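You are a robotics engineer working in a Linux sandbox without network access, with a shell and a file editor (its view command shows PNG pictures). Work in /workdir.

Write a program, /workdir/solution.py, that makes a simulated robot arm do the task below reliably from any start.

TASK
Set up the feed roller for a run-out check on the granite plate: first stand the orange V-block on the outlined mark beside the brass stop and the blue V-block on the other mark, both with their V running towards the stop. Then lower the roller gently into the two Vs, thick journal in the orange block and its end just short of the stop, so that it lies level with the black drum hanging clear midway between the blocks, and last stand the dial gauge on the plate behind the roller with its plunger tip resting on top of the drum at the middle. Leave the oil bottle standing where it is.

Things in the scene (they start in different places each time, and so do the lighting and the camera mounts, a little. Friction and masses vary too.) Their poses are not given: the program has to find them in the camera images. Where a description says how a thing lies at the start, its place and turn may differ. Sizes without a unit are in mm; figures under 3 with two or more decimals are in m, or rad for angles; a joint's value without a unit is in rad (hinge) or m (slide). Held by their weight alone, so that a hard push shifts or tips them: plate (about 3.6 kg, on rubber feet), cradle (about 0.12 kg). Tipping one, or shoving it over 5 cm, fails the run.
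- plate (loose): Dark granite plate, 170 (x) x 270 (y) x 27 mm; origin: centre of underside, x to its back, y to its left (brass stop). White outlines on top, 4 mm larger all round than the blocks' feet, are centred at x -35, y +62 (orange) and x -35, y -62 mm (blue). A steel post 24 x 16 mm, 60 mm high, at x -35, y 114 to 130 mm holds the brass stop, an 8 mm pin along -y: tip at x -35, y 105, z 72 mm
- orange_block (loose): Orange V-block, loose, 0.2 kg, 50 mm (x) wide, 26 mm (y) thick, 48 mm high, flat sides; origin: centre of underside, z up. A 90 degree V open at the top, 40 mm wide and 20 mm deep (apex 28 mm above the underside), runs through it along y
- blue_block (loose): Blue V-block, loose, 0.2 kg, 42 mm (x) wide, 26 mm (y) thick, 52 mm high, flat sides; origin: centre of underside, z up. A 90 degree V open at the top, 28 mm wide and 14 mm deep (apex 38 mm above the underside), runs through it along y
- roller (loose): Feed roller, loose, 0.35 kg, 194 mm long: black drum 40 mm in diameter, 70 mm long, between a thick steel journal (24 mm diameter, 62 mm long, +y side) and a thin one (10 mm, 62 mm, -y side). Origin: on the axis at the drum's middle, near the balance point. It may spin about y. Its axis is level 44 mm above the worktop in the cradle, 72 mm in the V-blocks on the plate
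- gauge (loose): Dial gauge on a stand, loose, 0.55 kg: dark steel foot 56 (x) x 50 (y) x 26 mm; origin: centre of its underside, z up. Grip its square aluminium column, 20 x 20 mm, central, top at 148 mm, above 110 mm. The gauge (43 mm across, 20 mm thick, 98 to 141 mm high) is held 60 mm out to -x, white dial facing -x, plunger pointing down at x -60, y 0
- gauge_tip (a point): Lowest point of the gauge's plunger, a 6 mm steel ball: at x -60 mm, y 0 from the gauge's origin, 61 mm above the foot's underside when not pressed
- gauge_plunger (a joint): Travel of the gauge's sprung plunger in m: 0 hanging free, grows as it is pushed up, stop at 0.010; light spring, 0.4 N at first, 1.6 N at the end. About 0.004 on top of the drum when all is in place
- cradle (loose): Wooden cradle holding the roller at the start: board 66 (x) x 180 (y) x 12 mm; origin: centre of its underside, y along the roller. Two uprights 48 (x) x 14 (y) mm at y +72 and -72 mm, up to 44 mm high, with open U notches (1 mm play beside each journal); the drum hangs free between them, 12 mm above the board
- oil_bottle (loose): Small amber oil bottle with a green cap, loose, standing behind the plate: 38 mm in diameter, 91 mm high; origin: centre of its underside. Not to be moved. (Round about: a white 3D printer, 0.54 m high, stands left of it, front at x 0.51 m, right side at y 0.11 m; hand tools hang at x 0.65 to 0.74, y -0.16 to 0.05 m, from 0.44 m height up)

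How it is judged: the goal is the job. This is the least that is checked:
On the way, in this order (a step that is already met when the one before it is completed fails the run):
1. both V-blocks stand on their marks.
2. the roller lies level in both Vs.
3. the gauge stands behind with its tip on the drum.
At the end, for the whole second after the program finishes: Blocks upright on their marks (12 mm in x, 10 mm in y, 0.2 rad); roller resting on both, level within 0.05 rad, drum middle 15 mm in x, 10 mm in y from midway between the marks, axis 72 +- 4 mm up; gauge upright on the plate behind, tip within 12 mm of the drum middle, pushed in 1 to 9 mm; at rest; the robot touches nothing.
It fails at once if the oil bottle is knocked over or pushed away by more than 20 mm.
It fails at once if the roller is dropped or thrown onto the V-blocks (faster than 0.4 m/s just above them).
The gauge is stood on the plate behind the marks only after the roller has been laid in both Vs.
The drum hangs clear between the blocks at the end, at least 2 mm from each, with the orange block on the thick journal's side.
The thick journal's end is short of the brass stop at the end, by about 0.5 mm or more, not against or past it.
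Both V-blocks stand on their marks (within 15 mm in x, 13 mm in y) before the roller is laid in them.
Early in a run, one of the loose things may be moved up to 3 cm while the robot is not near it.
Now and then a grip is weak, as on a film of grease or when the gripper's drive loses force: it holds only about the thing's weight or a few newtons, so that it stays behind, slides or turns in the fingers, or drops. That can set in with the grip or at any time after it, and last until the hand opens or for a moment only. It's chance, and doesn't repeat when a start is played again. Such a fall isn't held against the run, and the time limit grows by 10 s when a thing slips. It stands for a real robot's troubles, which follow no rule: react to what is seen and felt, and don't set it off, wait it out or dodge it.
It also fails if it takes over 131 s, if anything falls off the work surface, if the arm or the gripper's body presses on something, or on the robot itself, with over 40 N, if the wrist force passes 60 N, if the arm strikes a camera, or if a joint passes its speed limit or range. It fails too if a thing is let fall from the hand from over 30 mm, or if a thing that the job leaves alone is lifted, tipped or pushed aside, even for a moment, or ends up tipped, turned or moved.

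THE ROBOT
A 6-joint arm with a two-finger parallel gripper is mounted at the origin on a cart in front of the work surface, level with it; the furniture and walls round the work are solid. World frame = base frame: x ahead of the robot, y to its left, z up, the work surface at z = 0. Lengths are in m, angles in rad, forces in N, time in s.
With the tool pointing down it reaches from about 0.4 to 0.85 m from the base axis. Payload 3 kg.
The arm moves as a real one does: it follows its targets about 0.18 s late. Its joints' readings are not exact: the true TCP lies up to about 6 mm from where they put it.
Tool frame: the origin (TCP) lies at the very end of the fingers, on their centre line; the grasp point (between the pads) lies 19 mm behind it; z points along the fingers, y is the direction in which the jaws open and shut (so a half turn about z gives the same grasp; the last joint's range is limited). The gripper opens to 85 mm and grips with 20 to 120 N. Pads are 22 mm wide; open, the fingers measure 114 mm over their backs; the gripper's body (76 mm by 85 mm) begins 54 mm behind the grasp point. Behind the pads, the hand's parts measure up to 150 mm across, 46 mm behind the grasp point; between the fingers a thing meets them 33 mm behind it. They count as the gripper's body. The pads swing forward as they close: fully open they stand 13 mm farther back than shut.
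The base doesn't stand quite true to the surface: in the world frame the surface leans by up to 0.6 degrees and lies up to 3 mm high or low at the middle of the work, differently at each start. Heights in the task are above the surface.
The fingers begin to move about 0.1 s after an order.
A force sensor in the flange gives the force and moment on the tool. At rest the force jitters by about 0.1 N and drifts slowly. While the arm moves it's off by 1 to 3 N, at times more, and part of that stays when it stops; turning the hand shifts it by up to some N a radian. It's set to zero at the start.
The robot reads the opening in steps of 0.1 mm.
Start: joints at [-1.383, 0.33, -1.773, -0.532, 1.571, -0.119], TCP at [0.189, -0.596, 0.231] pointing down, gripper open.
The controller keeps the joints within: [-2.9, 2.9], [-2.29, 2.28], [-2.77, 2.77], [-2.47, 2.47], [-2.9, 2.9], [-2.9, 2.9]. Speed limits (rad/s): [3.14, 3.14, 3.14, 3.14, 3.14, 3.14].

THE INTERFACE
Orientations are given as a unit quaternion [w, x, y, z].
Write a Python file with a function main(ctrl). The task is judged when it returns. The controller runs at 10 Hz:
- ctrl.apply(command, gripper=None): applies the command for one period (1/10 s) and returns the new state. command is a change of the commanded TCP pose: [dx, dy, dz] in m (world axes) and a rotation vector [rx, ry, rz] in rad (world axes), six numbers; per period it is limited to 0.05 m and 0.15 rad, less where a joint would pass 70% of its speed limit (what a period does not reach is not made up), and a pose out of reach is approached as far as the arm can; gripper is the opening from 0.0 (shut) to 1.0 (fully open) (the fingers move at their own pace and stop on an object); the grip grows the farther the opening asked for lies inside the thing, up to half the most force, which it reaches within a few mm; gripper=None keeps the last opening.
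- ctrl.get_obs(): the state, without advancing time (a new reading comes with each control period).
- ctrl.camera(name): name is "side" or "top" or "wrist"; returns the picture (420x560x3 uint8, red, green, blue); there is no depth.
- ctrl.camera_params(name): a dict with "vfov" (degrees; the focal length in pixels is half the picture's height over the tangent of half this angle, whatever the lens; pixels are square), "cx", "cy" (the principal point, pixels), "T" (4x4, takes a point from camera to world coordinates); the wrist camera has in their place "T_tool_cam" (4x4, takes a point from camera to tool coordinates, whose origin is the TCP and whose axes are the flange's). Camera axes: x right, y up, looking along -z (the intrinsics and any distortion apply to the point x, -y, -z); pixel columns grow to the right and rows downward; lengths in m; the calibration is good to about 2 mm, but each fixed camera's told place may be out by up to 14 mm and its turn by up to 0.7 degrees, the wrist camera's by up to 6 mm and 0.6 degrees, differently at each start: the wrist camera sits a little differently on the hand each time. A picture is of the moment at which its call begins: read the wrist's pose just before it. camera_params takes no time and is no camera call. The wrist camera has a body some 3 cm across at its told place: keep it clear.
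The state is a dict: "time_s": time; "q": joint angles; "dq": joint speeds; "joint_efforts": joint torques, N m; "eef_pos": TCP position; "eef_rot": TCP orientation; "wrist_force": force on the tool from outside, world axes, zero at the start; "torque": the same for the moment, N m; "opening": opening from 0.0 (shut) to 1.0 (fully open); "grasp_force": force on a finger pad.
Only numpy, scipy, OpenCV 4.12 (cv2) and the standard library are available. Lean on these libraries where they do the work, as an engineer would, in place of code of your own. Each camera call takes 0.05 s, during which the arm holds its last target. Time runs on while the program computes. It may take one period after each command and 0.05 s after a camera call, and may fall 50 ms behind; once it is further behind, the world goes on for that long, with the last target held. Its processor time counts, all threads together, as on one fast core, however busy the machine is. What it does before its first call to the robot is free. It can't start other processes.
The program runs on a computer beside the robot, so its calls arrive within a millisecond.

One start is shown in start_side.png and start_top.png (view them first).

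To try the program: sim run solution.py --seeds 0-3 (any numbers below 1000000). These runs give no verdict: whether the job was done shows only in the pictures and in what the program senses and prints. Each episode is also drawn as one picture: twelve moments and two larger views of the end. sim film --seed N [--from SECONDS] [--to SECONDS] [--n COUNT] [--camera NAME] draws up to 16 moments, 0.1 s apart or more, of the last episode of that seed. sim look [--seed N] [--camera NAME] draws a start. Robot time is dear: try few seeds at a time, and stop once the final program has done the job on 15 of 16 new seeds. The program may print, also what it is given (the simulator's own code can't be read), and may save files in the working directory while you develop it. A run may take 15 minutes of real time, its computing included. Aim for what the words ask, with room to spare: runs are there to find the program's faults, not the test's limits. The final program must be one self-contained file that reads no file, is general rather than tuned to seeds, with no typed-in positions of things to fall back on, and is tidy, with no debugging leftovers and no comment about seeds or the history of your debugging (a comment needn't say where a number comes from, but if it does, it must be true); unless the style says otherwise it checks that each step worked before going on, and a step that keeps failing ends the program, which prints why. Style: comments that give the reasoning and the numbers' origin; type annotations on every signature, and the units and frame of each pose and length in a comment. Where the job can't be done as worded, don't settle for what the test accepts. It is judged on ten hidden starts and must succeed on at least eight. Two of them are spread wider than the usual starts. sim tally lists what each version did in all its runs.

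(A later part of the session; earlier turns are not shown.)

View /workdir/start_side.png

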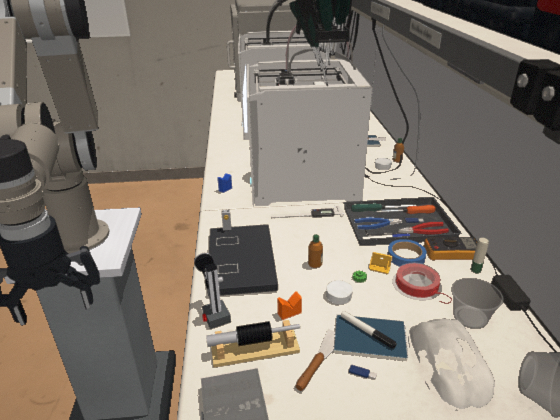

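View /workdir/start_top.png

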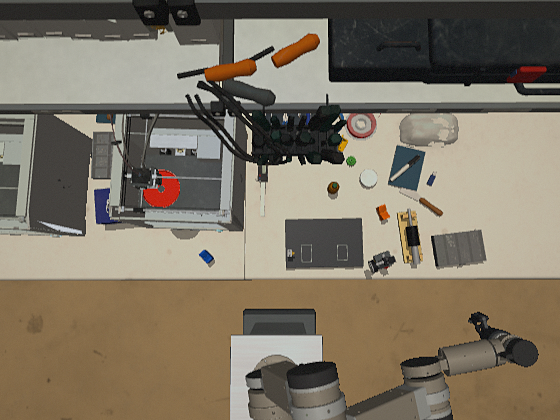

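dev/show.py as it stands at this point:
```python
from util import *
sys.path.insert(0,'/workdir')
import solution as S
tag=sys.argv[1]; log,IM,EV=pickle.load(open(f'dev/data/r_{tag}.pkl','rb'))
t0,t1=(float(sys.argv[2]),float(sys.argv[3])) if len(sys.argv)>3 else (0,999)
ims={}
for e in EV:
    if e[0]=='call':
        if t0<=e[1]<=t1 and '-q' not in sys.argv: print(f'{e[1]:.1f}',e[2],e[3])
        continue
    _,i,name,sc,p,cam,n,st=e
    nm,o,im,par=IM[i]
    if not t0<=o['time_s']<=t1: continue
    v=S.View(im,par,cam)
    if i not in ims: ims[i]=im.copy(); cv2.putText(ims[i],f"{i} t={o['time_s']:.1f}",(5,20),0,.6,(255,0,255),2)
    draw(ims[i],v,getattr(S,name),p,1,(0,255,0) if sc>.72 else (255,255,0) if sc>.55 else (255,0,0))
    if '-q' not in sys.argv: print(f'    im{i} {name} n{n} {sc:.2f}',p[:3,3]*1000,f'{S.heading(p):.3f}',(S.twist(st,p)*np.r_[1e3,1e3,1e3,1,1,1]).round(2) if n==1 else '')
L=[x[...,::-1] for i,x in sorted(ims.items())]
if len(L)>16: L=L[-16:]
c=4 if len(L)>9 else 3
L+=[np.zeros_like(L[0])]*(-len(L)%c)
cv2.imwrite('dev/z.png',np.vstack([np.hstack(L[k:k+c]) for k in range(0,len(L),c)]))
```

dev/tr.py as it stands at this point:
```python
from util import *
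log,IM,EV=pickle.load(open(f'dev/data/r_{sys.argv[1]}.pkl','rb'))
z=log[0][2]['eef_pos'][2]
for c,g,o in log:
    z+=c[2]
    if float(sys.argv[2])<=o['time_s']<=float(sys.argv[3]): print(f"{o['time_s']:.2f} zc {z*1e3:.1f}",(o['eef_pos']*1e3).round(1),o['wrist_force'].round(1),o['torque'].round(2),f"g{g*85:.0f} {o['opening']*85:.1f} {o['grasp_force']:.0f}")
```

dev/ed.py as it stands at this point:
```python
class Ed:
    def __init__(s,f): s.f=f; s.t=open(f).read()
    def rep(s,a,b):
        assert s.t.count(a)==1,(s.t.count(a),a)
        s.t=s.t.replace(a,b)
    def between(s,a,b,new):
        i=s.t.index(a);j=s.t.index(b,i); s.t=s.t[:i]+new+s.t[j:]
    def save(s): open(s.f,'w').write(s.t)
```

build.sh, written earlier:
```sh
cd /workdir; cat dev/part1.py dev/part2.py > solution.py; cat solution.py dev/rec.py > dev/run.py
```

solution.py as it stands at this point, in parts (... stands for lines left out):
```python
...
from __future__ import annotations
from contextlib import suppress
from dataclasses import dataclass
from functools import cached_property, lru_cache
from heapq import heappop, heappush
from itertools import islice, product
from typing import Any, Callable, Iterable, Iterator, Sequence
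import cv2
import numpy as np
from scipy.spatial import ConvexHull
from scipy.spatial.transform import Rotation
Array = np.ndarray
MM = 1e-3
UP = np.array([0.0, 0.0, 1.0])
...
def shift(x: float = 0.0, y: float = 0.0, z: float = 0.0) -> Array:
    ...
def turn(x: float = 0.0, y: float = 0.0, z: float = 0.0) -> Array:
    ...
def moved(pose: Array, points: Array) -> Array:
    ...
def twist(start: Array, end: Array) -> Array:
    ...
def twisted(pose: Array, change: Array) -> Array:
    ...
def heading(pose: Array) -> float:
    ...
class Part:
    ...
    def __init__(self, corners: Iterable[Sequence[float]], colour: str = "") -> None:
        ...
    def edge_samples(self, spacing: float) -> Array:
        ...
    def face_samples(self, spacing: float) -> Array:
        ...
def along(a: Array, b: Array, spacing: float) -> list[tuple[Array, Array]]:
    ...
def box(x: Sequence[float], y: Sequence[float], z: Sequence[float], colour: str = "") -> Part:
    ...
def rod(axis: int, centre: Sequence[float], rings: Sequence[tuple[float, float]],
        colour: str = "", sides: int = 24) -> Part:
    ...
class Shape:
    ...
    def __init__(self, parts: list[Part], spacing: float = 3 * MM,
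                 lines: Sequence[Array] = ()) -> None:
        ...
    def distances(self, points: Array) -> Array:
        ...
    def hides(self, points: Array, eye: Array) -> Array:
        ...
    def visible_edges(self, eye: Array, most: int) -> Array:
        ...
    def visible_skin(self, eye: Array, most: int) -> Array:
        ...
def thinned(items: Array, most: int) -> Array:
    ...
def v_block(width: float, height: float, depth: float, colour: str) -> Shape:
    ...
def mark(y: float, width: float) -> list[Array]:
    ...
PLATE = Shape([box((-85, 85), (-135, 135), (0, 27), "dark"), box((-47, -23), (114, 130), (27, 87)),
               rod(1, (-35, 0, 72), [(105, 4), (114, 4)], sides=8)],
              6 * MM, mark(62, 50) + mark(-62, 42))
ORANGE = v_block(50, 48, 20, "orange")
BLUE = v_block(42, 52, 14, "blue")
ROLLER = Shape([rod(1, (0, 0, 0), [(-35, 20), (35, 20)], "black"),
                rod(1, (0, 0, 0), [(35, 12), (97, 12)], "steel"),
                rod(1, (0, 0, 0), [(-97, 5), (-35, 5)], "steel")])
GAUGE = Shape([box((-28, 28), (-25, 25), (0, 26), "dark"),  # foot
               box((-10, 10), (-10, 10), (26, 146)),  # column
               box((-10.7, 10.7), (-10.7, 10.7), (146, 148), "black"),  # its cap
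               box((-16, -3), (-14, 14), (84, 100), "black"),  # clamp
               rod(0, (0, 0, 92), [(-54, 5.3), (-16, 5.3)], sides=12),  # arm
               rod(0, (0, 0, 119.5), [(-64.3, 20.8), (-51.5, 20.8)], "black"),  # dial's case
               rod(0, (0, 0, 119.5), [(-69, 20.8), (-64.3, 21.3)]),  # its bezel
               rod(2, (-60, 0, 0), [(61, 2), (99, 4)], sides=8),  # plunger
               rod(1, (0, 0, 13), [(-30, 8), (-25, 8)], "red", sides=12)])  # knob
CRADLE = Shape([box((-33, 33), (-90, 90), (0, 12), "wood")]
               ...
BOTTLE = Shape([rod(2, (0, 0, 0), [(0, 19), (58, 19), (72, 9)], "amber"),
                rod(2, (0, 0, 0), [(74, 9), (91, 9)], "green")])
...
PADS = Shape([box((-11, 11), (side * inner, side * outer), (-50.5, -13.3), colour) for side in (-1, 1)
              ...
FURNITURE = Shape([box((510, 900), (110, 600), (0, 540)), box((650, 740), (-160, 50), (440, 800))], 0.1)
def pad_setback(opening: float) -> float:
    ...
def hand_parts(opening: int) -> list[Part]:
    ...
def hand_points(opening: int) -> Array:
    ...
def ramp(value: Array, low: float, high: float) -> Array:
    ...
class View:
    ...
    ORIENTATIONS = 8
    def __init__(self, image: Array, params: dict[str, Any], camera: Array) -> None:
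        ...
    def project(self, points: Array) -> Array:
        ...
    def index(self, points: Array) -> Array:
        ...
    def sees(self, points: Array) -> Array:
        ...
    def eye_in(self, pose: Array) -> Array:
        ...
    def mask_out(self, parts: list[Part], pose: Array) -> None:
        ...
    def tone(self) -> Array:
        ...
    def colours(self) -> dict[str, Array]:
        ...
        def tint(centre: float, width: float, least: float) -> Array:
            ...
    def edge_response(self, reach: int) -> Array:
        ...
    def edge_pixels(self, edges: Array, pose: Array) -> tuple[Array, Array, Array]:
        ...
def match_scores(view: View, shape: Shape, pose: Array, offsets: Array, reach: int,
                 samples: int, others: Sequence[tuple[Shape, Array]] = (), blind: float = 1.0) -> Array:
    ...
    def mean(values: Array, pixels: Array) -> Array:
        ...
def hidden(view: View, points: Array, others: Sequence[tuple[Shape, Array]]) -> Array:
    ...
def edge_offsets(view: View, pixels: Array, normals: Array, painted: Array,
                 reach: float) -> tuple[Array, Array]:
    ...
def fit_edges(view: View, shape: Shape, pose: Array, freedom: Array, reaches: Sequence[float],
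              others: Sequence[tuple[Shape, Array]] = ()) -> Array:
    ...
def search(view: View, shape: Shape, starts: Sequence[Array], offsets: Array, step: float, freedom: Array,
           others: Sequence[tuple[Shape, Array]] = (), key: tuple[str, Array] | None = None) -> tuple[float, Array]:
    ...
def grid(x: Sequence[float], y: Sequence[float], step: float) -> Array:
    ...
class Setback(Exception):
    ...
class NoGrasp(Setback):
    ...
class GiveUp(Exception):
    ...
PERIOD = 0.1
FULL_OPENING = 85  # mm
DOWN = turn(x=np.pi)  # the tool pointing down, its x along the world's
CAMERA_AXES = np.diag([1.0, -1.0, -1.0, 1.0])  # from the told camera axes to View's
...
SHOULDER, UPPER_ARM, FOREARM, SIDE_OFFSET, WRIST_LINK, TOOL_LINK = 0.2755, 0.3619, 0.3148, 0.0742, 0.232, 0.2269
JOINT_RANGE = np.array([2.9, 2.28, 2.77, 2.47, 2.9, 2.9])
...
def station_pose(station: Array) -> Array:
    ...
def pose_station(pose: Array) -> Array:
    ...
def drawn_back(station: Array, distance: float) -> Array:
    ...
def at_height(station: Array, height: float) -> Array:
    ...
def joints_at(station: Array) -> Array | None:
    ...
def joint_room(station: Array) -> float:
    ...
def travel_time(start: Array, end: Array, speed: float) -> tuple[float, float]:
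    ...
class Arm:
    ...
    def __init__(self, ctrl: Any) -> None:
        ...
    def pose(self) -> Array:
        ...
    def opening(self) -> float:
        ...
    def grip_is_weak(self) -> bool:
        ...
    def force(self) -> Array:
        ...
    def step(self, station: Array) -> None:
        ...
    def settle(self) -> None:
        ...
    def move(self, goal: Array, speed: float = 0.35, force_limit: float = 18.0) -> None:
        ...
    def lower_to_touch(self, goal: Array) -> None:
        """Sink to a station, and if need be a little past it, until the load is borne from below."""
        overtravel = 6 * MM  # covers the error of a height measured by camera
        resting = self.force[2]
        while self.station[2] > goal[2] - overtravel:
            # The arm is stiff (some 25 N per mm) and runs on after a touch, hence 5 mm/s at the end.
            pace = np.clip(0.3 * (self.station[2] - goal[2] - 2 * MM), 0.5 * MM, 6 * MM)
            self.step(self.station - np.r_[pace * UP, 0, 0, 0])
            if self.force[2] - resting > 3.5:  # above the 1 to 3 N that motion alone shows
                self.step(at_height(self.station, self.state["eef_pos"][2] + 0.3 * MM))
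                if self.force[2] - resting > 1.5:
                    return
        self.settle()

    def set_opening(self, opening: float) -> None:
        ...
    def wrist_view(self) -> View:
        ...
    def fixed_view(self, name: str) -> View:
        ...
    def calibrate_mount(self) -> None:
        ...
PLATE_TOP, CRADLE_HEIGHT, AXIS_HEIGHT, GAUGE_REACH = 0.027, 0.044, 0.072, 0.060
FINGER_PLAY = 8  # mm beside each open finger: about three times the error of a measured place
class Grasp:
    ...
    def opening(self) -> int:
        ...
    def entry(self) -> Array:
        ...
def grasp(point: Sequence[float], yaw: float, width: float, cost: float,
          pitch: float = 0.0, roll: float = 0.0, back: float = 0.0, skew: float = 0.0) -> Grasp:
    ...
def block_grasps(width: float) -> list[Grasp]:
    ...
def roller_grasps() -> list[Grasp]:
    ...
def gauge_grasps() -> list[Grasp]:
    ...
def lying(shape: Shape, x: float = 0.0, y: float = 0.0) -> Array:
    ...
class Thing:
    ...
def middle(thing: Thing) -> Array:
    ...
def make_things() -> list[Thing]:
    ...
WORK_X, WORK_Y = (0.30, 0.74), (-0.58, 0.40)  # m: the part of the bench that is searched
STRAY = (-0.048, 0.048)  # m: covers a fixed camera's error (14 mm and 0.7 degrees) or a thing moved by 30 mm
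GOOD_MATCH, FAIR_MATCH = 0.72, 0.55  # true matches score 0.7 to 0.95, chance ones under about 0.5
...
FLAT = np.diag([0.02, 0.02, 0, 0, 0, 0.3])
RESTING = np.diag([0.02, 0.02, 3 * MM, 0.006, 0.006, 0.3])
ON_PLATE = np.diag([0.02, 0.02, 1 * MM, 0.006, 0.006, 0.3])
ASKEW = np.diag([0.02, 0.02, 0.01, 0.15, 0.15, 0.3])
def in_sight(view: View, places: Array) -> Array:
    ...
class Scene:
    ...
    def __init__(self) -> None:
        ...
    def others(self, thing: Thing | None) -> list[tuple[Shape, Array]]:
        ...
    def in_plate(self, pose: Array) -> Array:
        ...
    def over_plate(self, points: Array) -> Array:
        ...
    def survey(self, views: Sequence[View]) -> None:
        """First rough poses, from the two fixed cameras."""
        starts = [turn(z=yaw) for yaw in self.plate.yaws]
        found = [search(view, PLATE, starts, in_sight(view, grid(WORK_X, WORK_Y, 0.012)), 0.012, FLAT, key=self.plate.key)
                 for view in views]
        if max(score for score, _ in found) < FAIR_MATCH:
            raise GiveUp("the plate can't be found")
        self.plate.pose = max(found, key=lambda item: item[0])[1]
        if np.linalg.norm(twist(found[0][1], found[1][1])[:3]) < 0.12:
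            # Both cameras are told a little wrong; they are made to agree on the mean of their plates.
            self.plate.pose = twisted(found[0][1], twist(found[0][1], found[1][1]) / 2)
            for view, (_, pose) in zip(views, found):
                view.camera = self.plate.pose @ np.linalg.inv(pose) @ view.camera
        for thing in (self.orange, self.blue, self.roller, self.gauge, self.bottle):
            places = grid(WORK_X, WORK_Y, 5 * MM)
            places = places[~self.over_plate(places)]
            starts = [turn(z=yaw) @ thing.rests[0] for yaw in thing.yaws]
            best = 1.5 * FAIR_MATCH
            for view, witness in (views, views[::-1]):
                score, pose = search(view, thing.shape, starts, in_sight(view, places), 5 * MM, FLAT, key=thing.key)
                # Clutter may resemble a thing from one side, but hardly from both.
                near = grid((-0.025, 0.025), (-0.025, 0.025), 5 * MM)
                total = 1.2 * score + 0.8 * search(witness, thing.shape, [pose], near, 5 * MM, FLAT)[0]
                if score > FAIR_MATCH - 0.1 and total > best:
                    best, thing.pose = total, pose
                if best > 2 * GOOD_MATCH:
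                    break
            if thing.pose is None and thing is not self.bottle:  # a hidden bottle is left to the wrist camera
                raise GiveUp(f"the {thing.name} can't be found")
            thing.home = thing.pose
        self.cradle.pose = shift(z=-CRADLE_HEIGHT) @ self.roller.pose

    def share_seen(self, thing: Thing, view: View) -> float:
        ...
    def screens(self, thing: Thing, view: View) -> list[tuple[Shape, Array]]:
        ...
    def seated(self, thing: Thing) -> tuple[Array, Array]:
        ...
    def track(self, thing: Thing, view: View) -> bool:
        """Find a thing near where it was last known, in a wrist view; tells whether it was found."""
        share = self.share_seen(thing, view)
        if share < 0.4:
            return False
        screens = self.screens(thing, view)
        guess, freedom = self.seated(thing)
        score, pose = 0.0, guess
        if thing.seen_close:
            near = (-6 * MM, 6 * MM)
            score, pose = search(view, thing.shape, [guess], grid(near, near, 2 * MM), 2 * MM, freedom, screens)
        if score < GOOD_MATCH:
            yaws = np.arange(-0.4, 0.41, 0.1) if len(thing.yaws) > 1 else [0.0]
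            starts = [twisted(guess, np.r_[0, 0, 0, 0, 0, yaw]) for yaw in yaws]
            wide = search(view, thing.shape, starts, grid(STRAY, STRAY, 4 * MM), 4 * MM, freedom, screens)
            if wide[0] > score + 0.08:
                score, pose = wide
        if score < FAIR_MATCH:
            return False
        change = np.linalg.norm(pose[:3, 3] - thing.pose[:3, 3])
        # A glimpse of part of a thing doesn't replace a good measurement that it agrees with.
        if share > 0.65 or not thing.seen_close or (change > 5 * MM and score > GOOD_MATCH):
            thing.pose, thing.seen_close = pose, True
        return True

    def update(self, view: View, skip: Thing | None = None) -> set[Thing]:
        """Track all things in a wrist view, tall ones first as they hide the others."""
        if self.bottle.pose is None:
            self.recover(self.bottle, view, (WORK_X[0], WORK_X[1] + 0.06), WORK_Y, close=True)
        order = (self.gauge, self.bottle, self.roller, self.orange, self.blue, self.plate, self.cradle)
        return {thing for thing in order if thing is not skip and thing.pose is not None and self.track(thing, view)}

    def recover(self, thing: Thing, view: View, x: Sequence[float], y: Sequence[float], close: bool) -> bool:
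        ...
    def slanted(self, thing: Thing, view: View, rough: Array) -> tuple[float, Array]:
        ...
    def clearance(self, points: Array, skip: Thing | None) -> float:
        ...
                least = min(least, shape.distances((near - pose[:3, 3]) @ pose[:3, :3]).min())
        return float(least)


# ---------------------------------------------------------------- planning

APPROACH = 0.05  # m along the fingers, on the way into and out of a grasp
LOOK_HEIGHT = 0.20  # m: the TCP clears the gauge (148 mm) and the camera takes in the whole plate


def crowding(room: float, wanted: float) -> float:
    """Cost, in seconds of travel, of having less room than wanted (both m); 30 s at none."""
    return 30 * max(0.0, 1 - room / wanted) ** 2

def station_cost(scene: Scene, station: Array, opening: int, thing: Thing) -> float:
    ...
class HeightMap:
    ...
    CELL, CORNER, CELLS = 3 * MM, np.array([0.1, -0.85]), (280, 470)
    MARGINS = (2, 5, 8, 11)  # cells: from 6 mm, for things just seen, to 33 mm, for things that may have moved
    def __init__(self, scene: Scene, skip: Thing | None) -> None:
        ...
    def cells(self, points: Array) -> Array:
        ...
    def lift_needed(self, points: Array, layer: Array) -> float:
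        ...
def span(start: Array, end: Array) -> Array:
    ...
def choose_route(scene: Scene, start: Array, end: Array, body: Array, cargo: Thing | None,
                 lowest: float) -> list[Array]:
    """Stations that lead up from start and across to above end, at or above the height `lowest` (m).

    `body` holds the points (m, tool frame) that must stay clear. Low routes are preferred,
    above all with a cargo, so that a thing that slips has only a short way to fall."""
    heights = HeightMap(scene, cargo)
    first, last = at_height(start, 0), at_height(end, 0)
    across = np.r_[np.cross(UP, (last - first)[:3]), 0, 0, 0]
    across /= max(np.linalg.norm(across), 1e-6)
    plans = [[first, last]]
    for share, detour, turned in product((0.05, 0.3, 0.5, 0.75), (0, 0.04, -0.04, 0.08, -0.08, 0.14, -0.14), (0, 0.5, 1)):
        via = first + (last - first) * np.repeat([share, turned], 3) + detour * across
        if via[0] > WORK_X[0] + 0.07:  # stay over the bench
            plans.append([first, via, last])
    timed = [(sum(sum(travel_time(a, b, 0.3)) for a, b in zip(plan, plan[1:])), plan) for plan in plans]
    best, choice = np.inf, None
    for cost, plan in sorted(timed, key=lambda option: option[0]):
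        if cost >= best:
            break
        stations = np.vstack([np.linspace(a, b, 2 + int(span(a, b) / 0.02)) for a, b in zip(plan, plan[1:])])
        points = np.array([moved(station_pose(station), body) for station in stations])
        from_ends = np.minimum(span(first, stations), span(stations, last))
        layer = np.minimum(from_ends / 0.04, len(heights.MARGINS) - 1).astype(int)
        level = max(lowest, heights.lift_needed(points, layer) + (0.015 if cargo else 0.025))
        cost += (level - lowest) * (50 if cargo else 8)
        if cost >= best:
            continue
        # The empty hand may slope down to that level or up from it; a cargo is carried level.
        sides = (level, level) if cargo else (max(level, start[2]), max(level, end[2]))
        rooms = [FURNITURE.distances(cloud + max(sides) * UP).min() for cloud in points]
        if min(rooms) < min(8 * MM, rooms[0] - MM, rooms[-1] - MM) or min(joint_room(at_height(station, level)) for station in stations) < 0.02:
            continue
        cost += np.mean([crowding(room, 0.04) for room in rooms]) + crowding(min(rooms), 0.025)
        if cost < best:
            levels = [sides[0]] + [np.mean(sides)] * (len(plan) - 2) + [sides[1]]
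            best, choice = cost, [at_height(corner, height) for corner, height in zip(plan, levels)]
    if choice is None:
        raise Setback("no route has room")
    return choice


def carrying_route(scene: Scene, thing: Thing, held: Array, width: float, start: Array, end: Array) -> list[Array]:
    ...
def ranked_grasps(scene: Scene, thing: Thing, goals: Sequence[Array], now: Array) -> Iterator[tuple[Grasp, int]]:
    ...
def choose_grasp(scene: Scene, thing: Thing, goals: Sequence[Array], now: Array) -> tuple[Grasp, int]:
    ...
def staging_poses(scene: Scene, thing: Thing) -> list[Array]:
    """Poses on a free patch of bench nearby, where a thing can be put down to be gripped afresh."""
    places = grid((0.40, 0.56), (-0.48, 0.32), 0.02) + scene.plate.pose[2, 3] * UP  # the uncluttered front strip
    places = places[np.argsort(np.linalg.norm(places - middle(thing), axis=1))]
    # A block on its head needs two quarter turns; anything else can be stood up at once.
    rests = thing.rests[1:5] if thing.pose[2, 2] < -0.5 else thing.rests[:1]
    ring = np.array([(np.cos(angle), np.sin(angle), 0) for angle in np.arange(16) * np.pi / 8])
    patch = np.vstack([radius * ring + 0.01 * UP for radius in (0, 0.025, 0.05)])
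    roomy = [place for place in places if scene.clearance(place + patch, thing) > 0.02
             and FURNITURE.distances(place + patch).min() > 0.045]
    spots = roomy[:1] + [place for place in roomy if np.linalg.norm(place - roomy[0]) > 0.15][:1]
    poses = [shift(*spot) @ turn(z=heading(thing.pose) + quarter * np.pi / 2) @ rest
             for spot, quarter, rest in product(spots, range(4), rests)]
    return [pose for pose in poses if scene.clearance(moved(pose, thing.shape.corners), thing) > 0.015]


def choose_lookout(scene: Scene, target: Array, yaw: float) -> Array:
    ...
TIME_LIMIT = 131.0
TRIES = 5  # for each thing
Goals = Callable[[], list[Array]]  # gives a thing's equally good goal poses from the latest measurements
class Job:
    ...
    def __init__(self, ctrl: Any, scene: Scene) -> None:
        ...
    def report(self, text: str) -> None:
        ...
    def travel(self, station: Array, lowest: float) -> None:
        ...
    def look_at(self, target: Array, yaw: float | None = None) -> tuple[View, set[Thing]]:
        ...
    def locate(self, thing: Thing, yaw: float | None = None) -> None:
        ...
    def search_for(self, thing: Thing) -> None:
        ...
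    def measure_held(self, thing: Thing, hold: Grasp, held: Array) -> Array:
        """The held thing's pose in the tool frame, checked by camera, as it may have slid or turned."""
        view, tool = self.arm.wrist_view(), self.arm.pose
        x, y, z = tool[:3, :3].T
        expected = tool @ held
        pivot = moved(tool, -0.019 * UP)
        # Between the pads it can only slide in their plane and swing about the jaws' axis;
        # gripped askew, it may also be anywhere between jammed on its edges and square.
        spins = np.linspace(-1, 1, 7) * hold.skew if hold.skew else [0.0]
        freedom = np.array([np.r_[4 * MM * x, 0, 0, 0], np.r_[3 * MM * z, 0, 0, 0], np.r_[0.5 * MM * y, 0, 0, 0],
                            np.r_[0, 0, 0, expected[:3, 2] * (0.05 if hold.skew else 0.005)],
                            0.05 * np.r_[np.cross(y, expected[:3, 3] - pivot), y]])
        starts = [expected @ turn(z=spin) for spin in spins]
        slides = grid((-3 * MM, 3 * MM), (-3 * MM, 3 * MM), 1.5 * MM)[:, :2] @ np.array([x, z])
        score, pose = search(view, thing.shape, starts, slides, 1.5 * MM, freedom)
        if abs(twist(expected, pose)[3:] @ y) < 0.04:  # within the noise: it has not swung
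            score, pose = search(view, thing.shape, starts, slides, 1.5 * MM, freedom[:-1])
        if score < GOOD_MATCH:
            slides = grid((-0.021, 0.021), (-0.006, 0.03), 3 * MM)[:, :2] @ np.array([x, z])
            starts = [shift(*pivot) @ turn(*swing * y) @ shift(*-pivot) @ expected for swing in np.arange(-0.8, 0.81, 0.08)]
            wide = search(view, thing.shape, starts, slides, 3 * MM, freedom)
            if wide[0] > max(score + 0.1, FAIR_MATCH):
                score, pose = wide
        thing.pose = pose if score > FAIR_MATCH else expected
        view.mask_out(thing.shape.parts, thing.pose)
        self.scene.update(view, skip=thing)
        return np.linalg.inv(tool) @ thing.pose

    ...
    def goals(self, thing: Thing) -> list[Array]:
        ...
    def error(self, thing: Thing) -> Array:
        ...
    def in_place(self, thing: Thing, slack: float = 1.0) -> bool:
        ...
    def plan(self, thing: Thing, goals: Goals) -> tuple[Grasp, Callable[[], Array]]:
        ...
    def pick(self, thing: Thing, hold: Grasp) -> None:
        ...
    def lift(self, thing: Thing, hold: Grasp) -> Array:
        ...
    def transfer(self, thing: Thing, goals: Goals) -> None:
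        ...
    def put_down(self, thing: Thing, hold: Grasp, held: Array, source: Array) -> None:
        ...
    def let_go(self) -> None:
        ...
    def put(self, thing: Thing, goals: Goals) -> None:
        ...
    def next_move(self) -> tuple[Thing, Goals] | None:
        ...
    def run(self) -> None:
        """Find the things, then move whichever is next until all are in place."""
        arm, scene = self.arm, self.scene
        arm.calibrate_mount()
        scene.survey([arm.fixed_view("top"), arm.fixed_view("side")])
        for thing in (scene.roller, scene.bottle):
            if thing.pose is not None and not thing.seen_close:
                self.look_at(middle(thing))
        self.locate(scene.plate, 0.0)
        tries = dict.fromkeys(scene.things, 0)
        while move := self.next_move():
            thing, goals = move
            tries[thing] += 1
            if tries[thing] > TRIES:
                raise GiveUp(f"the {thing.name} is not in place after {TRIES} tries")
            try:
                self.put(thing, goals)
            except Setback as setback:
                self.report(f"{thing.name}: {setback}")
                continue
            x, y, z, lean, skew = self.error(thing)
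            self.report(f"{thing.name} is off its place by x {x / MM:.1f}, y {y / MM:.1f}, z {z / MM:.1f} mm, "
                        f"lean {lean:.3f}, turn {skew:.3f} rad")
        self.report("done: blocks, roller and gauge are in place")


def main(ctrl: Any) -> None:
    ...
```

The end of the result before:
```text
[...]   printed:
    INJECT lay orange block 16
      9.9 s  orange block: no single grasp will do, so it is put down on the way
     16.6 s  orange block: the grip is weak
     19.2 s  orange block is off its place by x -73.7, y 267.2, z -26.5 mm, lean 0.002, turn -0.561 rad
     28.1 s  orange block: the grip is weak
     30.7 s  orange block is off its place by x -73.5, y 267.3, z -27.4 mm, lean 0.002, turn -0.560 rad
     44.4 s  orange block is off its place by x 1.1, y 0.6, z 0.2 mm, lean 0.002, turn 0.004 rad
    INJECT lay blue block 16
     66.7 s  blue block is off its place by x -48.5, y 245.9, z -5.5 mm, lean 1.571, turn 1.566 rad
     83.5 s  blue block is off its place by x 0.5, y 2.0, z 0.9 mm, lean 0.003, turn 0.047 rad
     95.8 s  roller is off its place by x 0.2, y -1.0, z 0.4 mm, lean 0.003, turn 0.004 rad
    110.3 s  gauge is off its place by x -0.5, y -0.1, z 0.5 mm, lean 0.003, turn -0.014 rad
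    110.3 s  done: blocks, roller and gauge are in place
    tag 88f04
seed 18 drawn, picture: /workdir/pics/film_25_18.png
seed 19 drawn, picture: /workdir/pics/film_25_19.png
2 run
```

```bash
cd /workdir; python3 dev/scan.py dabf6 73168 88f04; python3 dev/show.py 88f04 7 36;python3 dev/tr.py 88f04 13 16.7 | awk 'NR%2==0';python3 dev/tr.py 88f04 24.5 28 | awk 'NR%2==0'
```

View /workdir/dev/z.png

```text
dabf6 pads 0.74 F@12.3=23(pick,g33) F@12.8=10(pick,g63) F@36.7=16(pick,g41) F@53.0=8(pick,g60) F@66.7=8(pick,g22) F@67.2=9(pick,g59)
73168 pads 0.74 weak@19.4(44N x84) F@76.0=9(pick,g61) F@90.3=7(pick,g60)
88f04 pads 0.76 F@88.3=8(pick,g61) low:BOTTLE@4=0.00 low:BOTTLE@6=0.00 low:BOTTLE@9=0.00 low:BOTTLE@10=0.00 low:BOTTLE@15=0.00 low:BOTTLE@15=0.00 low:BOTTLE@19=0.00 low:BOTTLE@22=0.00 low:BOTTLE@26=0.00 low:BOTTLE@26=0.00 low:BOTTLE@31=0.00 low:BOTTLE@32=0.00 low:BOTTLE@35=0.00 low:BOTTLE@39=0.00 low:BOTTLE@44=0.00
    im5 BOTTLE n1 0.00 [0. 0. 0.] -0.000 [0. 0. 0. 0. 0. 0.]
    im5 ORANGE n9 0.86 [392.767  259.3361   2.1925] 2.459 
8.8 plan ['orange block']
8.8 look_at ['']
    im6 BOTTLE n1 0.00 [0. 0. 0.] -0.000 [0. 0. 0. 0. 0. 0.]
    im6 ORANGE n1 0.87 [392.7294 259.3596   2.2188] 2.459 [-0.04  0.02  1.07  0.   -0.   -0.  ]
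9.9 pick ['orange block']
14.9 measure_held ['orange block']
    im7 ORANGE n1 0.69 [394.1669 259.0846  10.3121] 2.459 [ 0.6  -0.44 -4.9   0.01  0.01  0.  ]
    im7 ORANGE n1 0.70 [394.0855 259.1786   9.5417] 2.459 [ 0.52 -0.35 -5.67 -0.   -0.    0.  ]
    im7 ORANGE n21 0.83 [391.394  261.6222  -1.7557] 2.458 
    im7 BOTTLE n1 0.00 [0. 0. 0.] -0.000 [0. 0. 0. 0. 0. 0.]
15.1 measure_held ['orange block']
    im8 ORANGE n1 0.68 [393.6643 258.8095  10.2595] 2.459 [ 0.67 -0.46 -4.7   0.01  0.01  0.  ]
    im8 ORANGE n1 0.70 [393.5033 258.941    9.289 ] 2.459 [ 0.51 -0.33 -5.67 -0.   -0.    0.  ]
    im8 ORANGE n21 0.83 [390.8637 261.3282  -1.8341] 2.458 
    im8 BOTTLE n1 0.00 [0. 0. 0.] -0.000 [0. 0. 0. 0. 0. 0.]
15.1 lower_to_touch ['']
16.6 let_go []
17.5 search_for ['orange block']
18.4 look_at ['']
    im9 BOTTLE n1 0.00 [0. 0. 0.] -0.000 [0. 0. 0. 0. 0. 0.]
    im9 ORANGE n13 0.95 [392.0195 258.9646   1.7528] 2.456 
    im9 BOTTLE n1 0.00 [0. 0. 0.] -0.000 [0. 0. 0. 0. 0. 0.]
19.2 plan ['orange block']
19.2 look_at ['']
    im10 BOTTLE n1 0.00 [0. 0. 0.] -0.000 [0. 0. 0. 0. 0. 0.]
    im10 ORANGE n1 0.89 [391.7942 259.718    1.0518] 2.459 [-0.23  0.75 -0.1   0.   -0.    0.  ]
22.0 pick ['orange block']
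25.7 measure_held ['orange block']
    im11 ORANGE n1 0.78 [391.8087 258.5834   5.6924] 2.459 [-1.   -1.39 -8.28 -0.04  0.03 -0.  ]
    im11 BOTTLE n1 0.00 [0. 0. 0.] -0.000 [0. 0. 0. 0. 0. 0.]
25.9 measure_held ['orange block']
    im12 ORANGE n1 0.79 [391.2724 258.3779   5.2566] 2.460 [-0.99 -1.35 -8.57 -0.04  0.03  0.  ]
    im12 BOTTLE n1 0.00 [0. 0. 0.] -0.000 [0. 0. 0. 0. 0. 0.]
25.9 lower_to_touch ['']
28.1 let_go []
29.0 search_for ['orange block']
29.9 look_at ['']
    im13 BOTTLE n1 0.00 [0. 0. 0.] -0.000 [0. 0. 0. 0. 0. 0.]
    im13 ORANGE n13 0.89 [392.1639 259.0458   0.8591] 2.457 
    im13 BOTTLE n1 0.00 [0. 0. 0.] -0.000 [0. 0. 0. 0. 0. 0.]
30.7 plan ['orange block']
30.7 look_at ['']
    im14 BOTTLE n1 0.00 [0. 0. 0.] -0.000 [0. 0. 0. 0. 0. 0.]
    im14 ORANGE n1 0.89 [391.9653 258.9331   0.8784] 2.461 [-0.2  -0.11 -0.27  0.   -0.    0.  ]
31.7 pick ['orange block']
35.4 measure_held ['orange block']
    im15 ORANGE n1 0.79 [391.3897 257.5071  12.7686] 2.460 [-1.45 -1.61 -0.91  0.   -0.   -0.  ]
    im15 ORANGE n1 0.79 [391.3982 257.5151  12.8348] 2.460 [-1.44 -1.6  -0.84  0.    0.   -0.  ]
    im15 BOTTLE n1 0.00 [0. 0. 0.] -0.000 [0. 0. 0. 0. 0. 0.]
13.18 zc 14.2 [390.2 257.9  21.3] [-0.2  0.5 -0.7] [-0.02  0.07  0.  ] g42 42.0 0
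13.38 zc 14.2 [391.6 258.6  15.6] [-0.7  0.   0.2] [ 0.01 -0.01  0.01] g42 42.0 0
13.57 zc 14.2 [392.3 258.9  14.8] [-0.9  0.3 -0.1] [ 0.01 -0.01  0.02] g42 42.0 0
13.78 zc 14.2 [392.6 259.   14.8] [-1.1  0.2  0.2] [-0.03  0.04 -0.  ] g0 28.8 0
13.97 zc 14.2 [392.8 259.2  15.1] [-0.6  0.1  1.1] [ 0.04 -0.05  0.01] g0 24.8 59
14.18 zc 20.2 [392.8 259.2  15.1] [-0.6  0.3 -2. ] [ 0.03 -0.04  0.  ] g0 25.6 11
14.38 zc 26.2 [393.6 259.5  21.3] [-1.1 -0.5 -1.8] [-0.03  0.02  0.01] g0 25.6 9
14.57 zc 26.2 [394.7 260.   26.6] [-0.9  0.1 -1.9] [-0.03  0.01  0.01] g0 25.6 11
14.78 zc 26.2 [394.  259.7  27.3] [-0.3  0.2  0.2] [ 0.05 -0.14  0.  ] g0 25.5 11
15.10 zc 26.2 [393.  259.3  27. ] [0.8 0.8 0.5] [ 0.11 -0.15  0.  ] g0 25.5 12
15.43 zc 25.2 [392.8 259.2  26.9] [0.4 0.7 0.4] [ 0.12 -0.16  0.  ] g0 25.5 12
15.62 zc 24.2 [392.8 259.2  26.9] [0.6 0.7 0.2] [ 0.11 -0.15 -0.  ] g0 25.5 12
15.82 zc 23.2 [392.5 259.1  25.4] [0.2 0.7 0.8] [ 0.12 -0.12  0.01] g0 25.5 12
16.02 zc 22.2 [392.2 258.9  23.7] [0.4 1.  0.3] [ 0.13 -0.13 -0.  ] g0 25.6 11
16.23 zc 21.2 [392.  258.8  22.4] [0.  0.9 1. ] [ 0.14 -0.13  0.  ] g0 25.6 11
16.43 zc 20.2 [391.9 258.8  21.3] [-0.   0.8  1.4] [ 0.14 -0.12 -0.  ] g0 25.6 11
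16.62 zc 20.2 [391.7 258.7  20.5] [0.2 1.  1.2] [ 0.14 -0.13  0.  ] g0 25.6 11
24.62 zc 13.0 [391.5 259.3  13.6] [-1.2 -0.7 -0.1] [ 0.01 -0.01  0.01] g0 66.0 0
24.82 zc 13.0 [391.9 259.6  13.9] [-1.1 -0.9 -0.3] [-0.03 -0.04  0.  ] g0 49.1 62
25.02 zc 14.7 [391.9 259.6  13.9] [-1.3 -1.1 -1.2] [-0.04 -0.04  0.  ] g0 49.4 27
25.22 zc 23.4 [392.  259.6  16. ] [-0.7 -0.8 -1.7] [ 0.04  0.03 -0.  ] g0 49.7 4
25.42 zc 25.0 [393.6 260.3  23.8] [-1.9 -0.6 -1.2] [0.03 0.01 0.  ] g0 49.7 3
25.62 zc 25.0 [393.4 260.3  26. ] [-0.8 -0.5 -0.4] [-0.01 -0.14  0.01] g0 49.7 5
25.87 zc 25.0 [392.2 259.7  25.8] [-0.4 -1.1 -0.1] [-0.03 -0.16  0.01] g0 49.7 5
26.12 zc 24.0 [391.9 259.6  25.7] [-0.5 -0.7 -0.1] [-0.04 -0.16  0.02] g0 49.7 5
26.32 zc 23.0 [391.9 259.6  25.7] [-0.4 -0.9 -0.1] [-0.04 -0.16  0.01] g0 49.7 4
26.52 zc 22.0 [391.6 259.4  24.3] [-0.5 -1.4  0.5] [-0.09 -0.14  0.01] g0 49.7 4
26.72 zc 21.0 [391.3 259.3  22.5] [-0.3 -1.2  0.9] [-0.09 -0.14  0.  ] g0 49.7 4
26.92 zc 20.0 [391.1 259.2  21.2] [-0.5 -1.   0.2] [-0.09 -0.14 -0.  ] g0 49.7 4
27.12 zc 19.0 [391.  259.1  20.1] [-0.6 -1.3  0.4] [-0.1  -0.14  0.01] g0 49.7 4
27.32 zc 18.0 [390.8 259.   19. ] [-0.8 -1.1  0.7] [-0.09 -0.14  0.01] g0 49.7 4
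27.52 zc 17.0 [390.6 259.   17.9] [-0.4 -0.9  0.4] [-0.09 -0.14  0.01] g0 49.7 5
27.72 zc 16.0 [390.5 258.9  16.9] [-0.9 -0.4  0.3] [-0.02  0.03 -0.  ] g0 49.7 5
27.92 zc 15.0 [391.4 259.3  16.3] [-1.4 -0.7  1. ] [0.03 0.05 0.  ] g0 49.7 5
```

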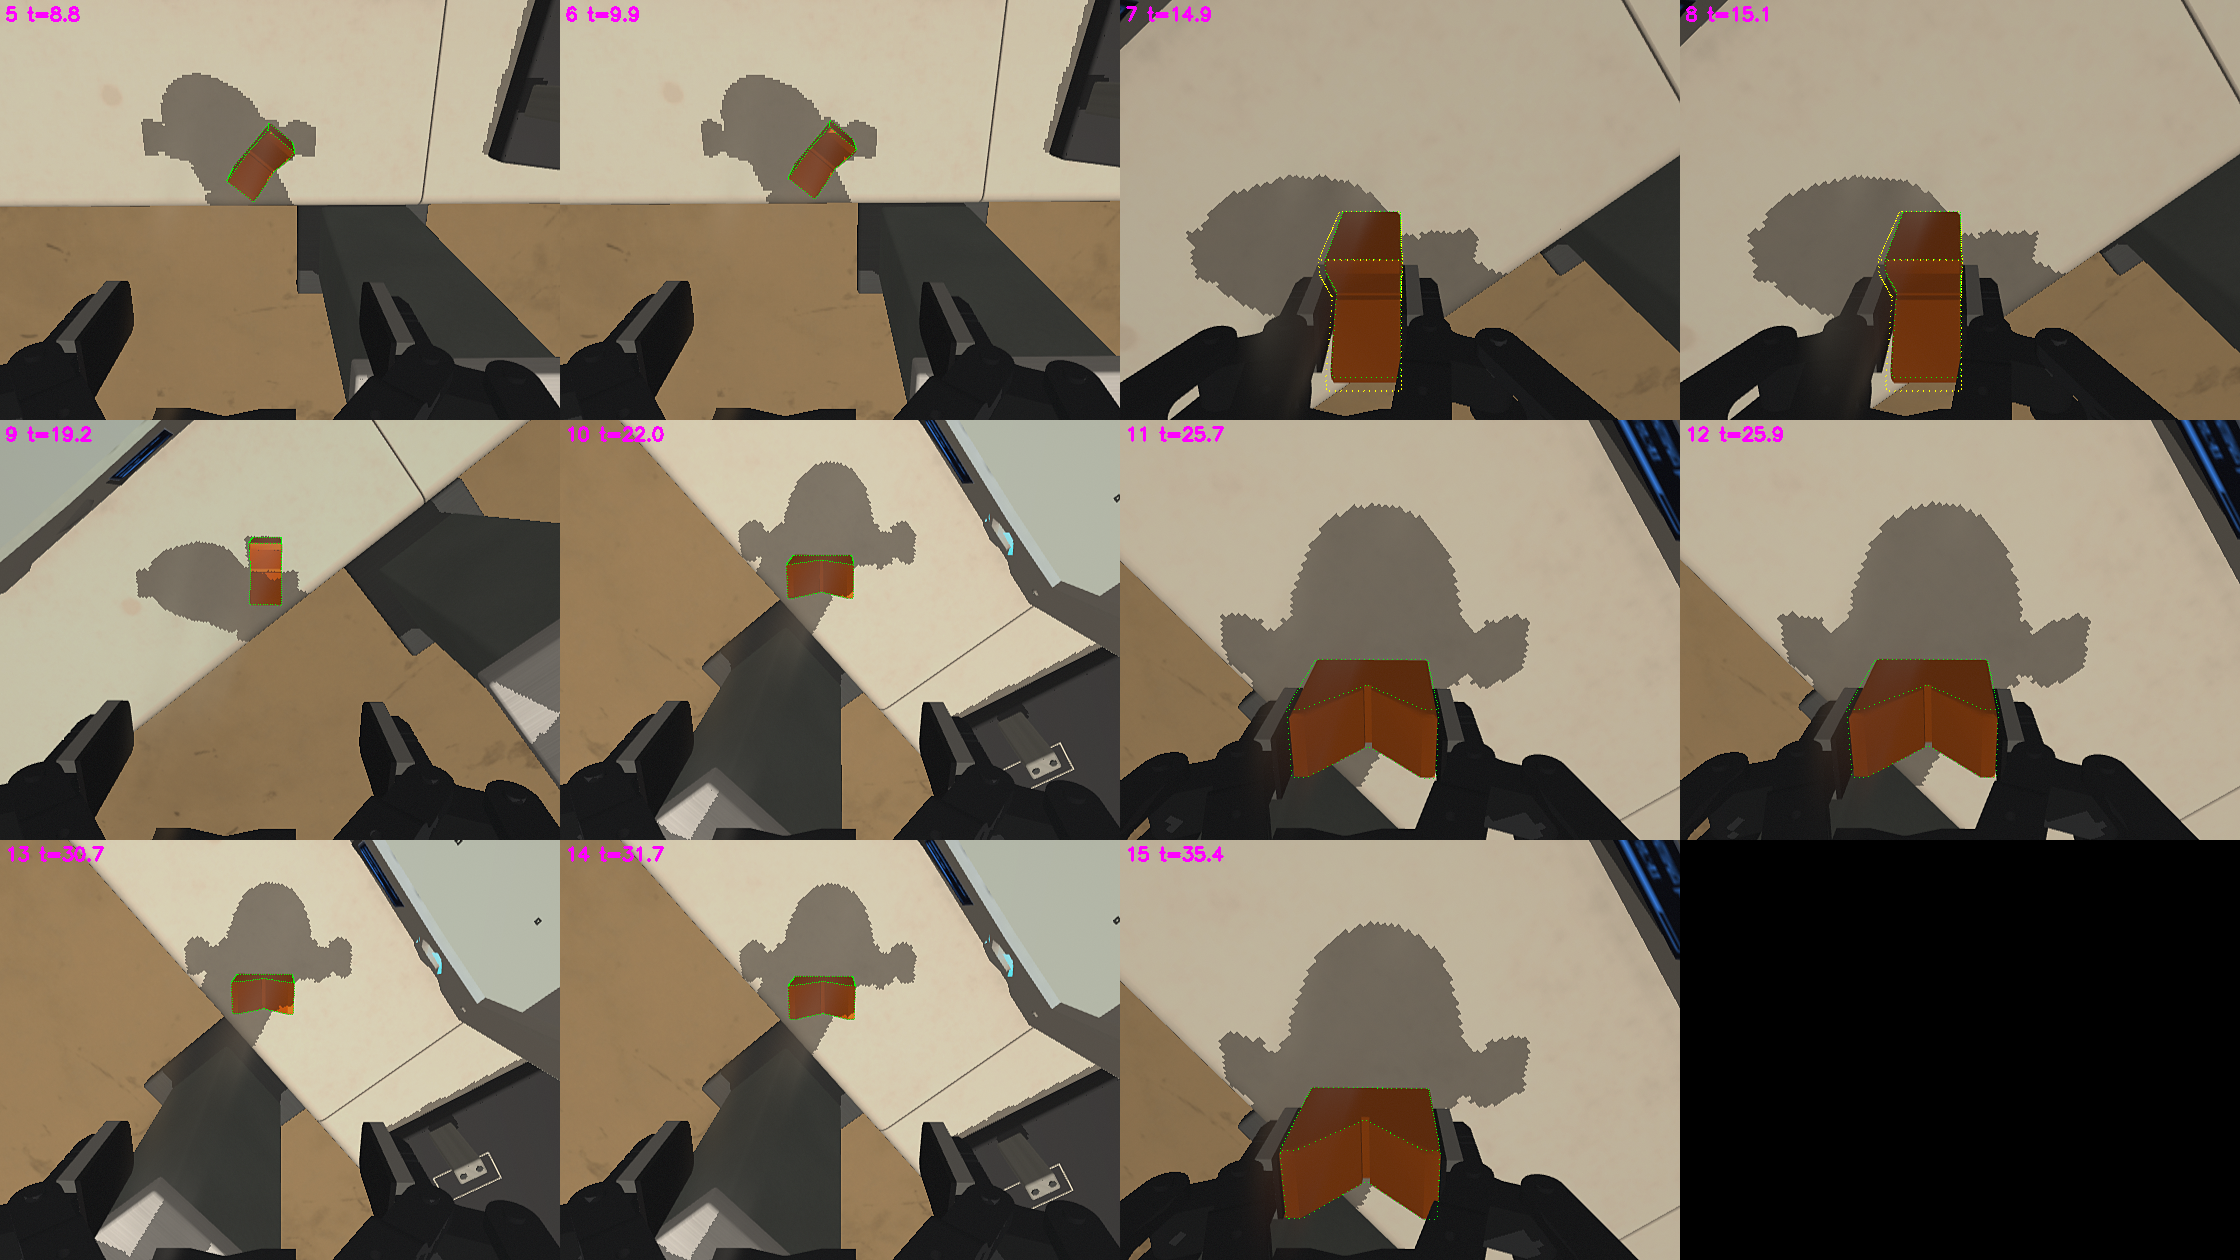

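```bash
cd /workdir; python3 - <<'E'
import sys;sys.path.insert(0,'dev')
from ed import Ed
e=Ed('dev/part2.py')
e.rep('''        if via[0] > WORK_X[0] + 0.07:  # stay over the bench
            plans.append([first, via, last])
    timed = [(sum(sum(travel_time(a, b, 0.3)) for a, b in zip(plan, plan[1:])), plan) for plan in plans]
''','''        if via[0] > BENCH_EDGE + 0.015:
            plans.append([first, via, last])
    # Where the printer leaves no room to turn on the way, the hand draws back and turns on the spot.
    for y in (first[1], last[1], 0.0, -0.15):
        plans.append([first, *(np.r_[BENCH_EDGE + 0.035, y, side[2:]] for side in (first, last)), last])
    timed = []
    for plan in plans:
        cost = sum(sum(travel_time(a, b, 0.3)) for a, b in zip(plan, plan[1:]))
        if cargo and len(plan) > 2:  # what slips near the edge may fall off the bench
            cost += crowding(plan[1][0] - BENCH_EDGE, 0.08) / 4
        timed.append((cost, plan))
''')
e.rep('''LOOK_HEIGHT = ''','''BENCH_EDGE = 0.36  # m: x of the bench's front edge, measured in the wrist pictures
LOOK_HEIGHT = ''')
e.rep('grid((0.40, 0.56), (-0.48, 0.32), 0.02)','grid((BENCH_EDGE + 0.05, 0.56), (-0.48, 0.32), 0.02)')
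e.rep('''FURNITURE.distances(place + patch).min() > 0.045''','''FURNITURE.distances(place + patch).min() > 0.04''')
e.between('        if score < GOOD_MATCH:\n            slides','        thing.pose = pose if score','''        slides = grid((-0.021, 0.021), (-0.006, 0.03), 3 * MM)[:, :2] @ np.array([x, z])
        starts = [shift(*pivot) @ turn(*swing * y) @ shift(*-pivot) @ expected for swing in np.arange(-0.8, 0.81, 0.08)]
        wide = search(view, thing.shape, starts, slides, 3 * MM, freedom)
        if wide[0] > max(score + 0.04, FAIR_MATCH):
            score, pose = wide
''')
e.rep('np.clip(0.3 * (self.station[2] - goal[2] - 2 * MM), 0.5 * MM, 6 * MM)','np.clip(0.22 * (self.station[2] - goal[2] - 2 * MM), 0.5 * MM, 8 * MM)')
e.rep('< 42','< 50')
e.rep('''            places = grid(WORK_X, WORK_Y, 5 * MM)
''','''            places = grid(BOTTLE_X if thing is self.bottle else WORK_X, WORK_Y, 5 * MM)
''')
e.rep('(WORK_X[0], WORK_X[1] + 0.06)','BOTTLE_X')
e.rep('STRAY = ','BOTTLE_X = (0.45, 0.82)  # m: the bottle stands farther back\nSTRAY = ')
e.rep('''                self.look_at(middle(thing))
        self.locate''','''                with suppress(Setback):  # a thing the hand can't get near is not in its way either
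                    self.look_at(middle(thing))
        self.locate''')
e.save()
E
sh dev/build.sh; (cat dev/run.py; echo 'WHICH=["roller","gauge"];DIST=0.12'; cat dev/inj_drop.py) > dev/run_i.py; sim run dev/run_i.py --seeds 20-23
```

```text
seed 20: ran (102.03 s, 11.88 s of it while the program computed)
  peaks (forces smoothed over 0.04 s; joint_speed as a share of its limit): {'wrist_N': 14.98, 'joint_speed': 0.5}
  printed:
     22.2 s  orange block is off its place by x -1.4, y 1.3, z -0.4 mm, lean 0.005, turn 0.024 rad
     31.2 s  blue block: the grip is weak
     34.5 s  blue block is off its place by x 206.7, y -53.9, z -25.8 mm, lean 0.002, turn 0.288 rad
     41.8 s  blue block: the grip is weak
     45.1 s  blue block is off its place by x 206.5, y -53.4, z -25.8 mm, lean 0.001, turn 0.276 rad
     58.2 s  blue block is off its place by x -4.4, y -1.1, z -1.4 mm, lean 0.002, turn 0.006 rad
    INJECT drop 64.8667 [ 0.46918372 -0.28770741  0.09759019]
     65.5 s  roller: it slipped out of the fingers
     68.1 s  roller is off its place by x -12.1, y -230.9, z -52.2 mm, lean 0.004, turn 1.106 rad
     81.4 s  roller is off its place by x 1.5, y 0.1, z 1.2 mm, lean 0.003, turn -0.020 rad
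    INJECT drop 89.4917 [0.41099344 0.15718989 0.22467179]
     90.1 s  gauge: it slipped out of the fingers
     96.8 s  gauge: no place to look from
     96.8 s  gauge: no place to look from
     96.8 s  gauge: no place to look from
     96.8 s  gauge: no place to look from
     96.8 s  gauge: no place to look from
     96.8 s  gauge: no place to look from
     96.8 s  gauge: no place to look from
     96.8 s  gauge: no place to look from
     96.8 s  gauge: no place to look from
    stopped: the gauge is not in place after 5 tries
    tag c8a79
seed 21: stopped at 8.00 s: the arm or the gripper's body pressed on something with over 40 N (arm wrist1 on driver_comb_c0) (8.0 s, 2.05 s of it while the program computed)
  peaks (forces smoothed over 0.04 s; joint_speed as a share of its limit): {'wrist_N': 1.56, 'joint_speed': 0.37}
  printed:
    stopped: no route has room
    tag 7442f
seed 22: stopped at 6.21 s: the arm or the gripper's body pressed on something with over 40 N (arm wrist1 on driver_comb_c0) (6.21 s, 1.88 s of it while the program computed)
  peaks (forces smoothed over 0.04 s; joint_speed as a share of its limit): {'wrist_N': 2.38, 'joint_speed': 0.38}
  printed:
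    tag e92e2
seed 23: ran (81.37 s, 5.72 s of it while the program computed)
  peaks (forces smoothed over 0.04 s; joint_speed as a share of its limit): {'wrist_N': 30.94, 'joint_speed': 0.51}
  printed:
     21.4 s  orange block is off its place by x -1.7, y 1.7, z 0.2 mm, lean 0.003, turn 0.018 rad
     36.1 s  blue block is off its place by x 3.2, y -1.2, z 1.4 mm, lean 0.003, turn 0.021 rad
    INJECT drop 43.2417 [ 0.58247922 -0.41142924  0.14921893]
     43.8 s  roller: it slipped out of the fingers
     46.2 s  roller is off its place by x 237.5, y -266.1, z -53.0 mm, lean 0.006, turn 0.980 rad
     59.2 s  roller is off its place by x 0.0, y -1.5, z 0.9 mm, lean 0.004, turn 0.001 rad
    INJECT drop 65.7333 [ 0.49015115 -0.20898324  0.16378473]
     70.3 s  gauge is off its place by x 2.3, y -13.6, z 11.2 mm, lean 0.008, turn -0.057 rad
     79.9 s  gauge is off its place by x -0.6, y -0.0, z 0.1 mm, lean 0.003, turn -0.010 rad
     79.9 s  done: blocks, roller and gauge are in place
    tag 61eeb
seed 20 drawn, picture: /workdir/pics/film_29_20.png
seed 21 drawn, picture: /workdir/pics/film_29_21.png
seed 22 drawn, picture: /workdir/pics/film_29_22.png
seed 23 drawn, picture: /workdir/pics/film_29_23.png
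4 run
```

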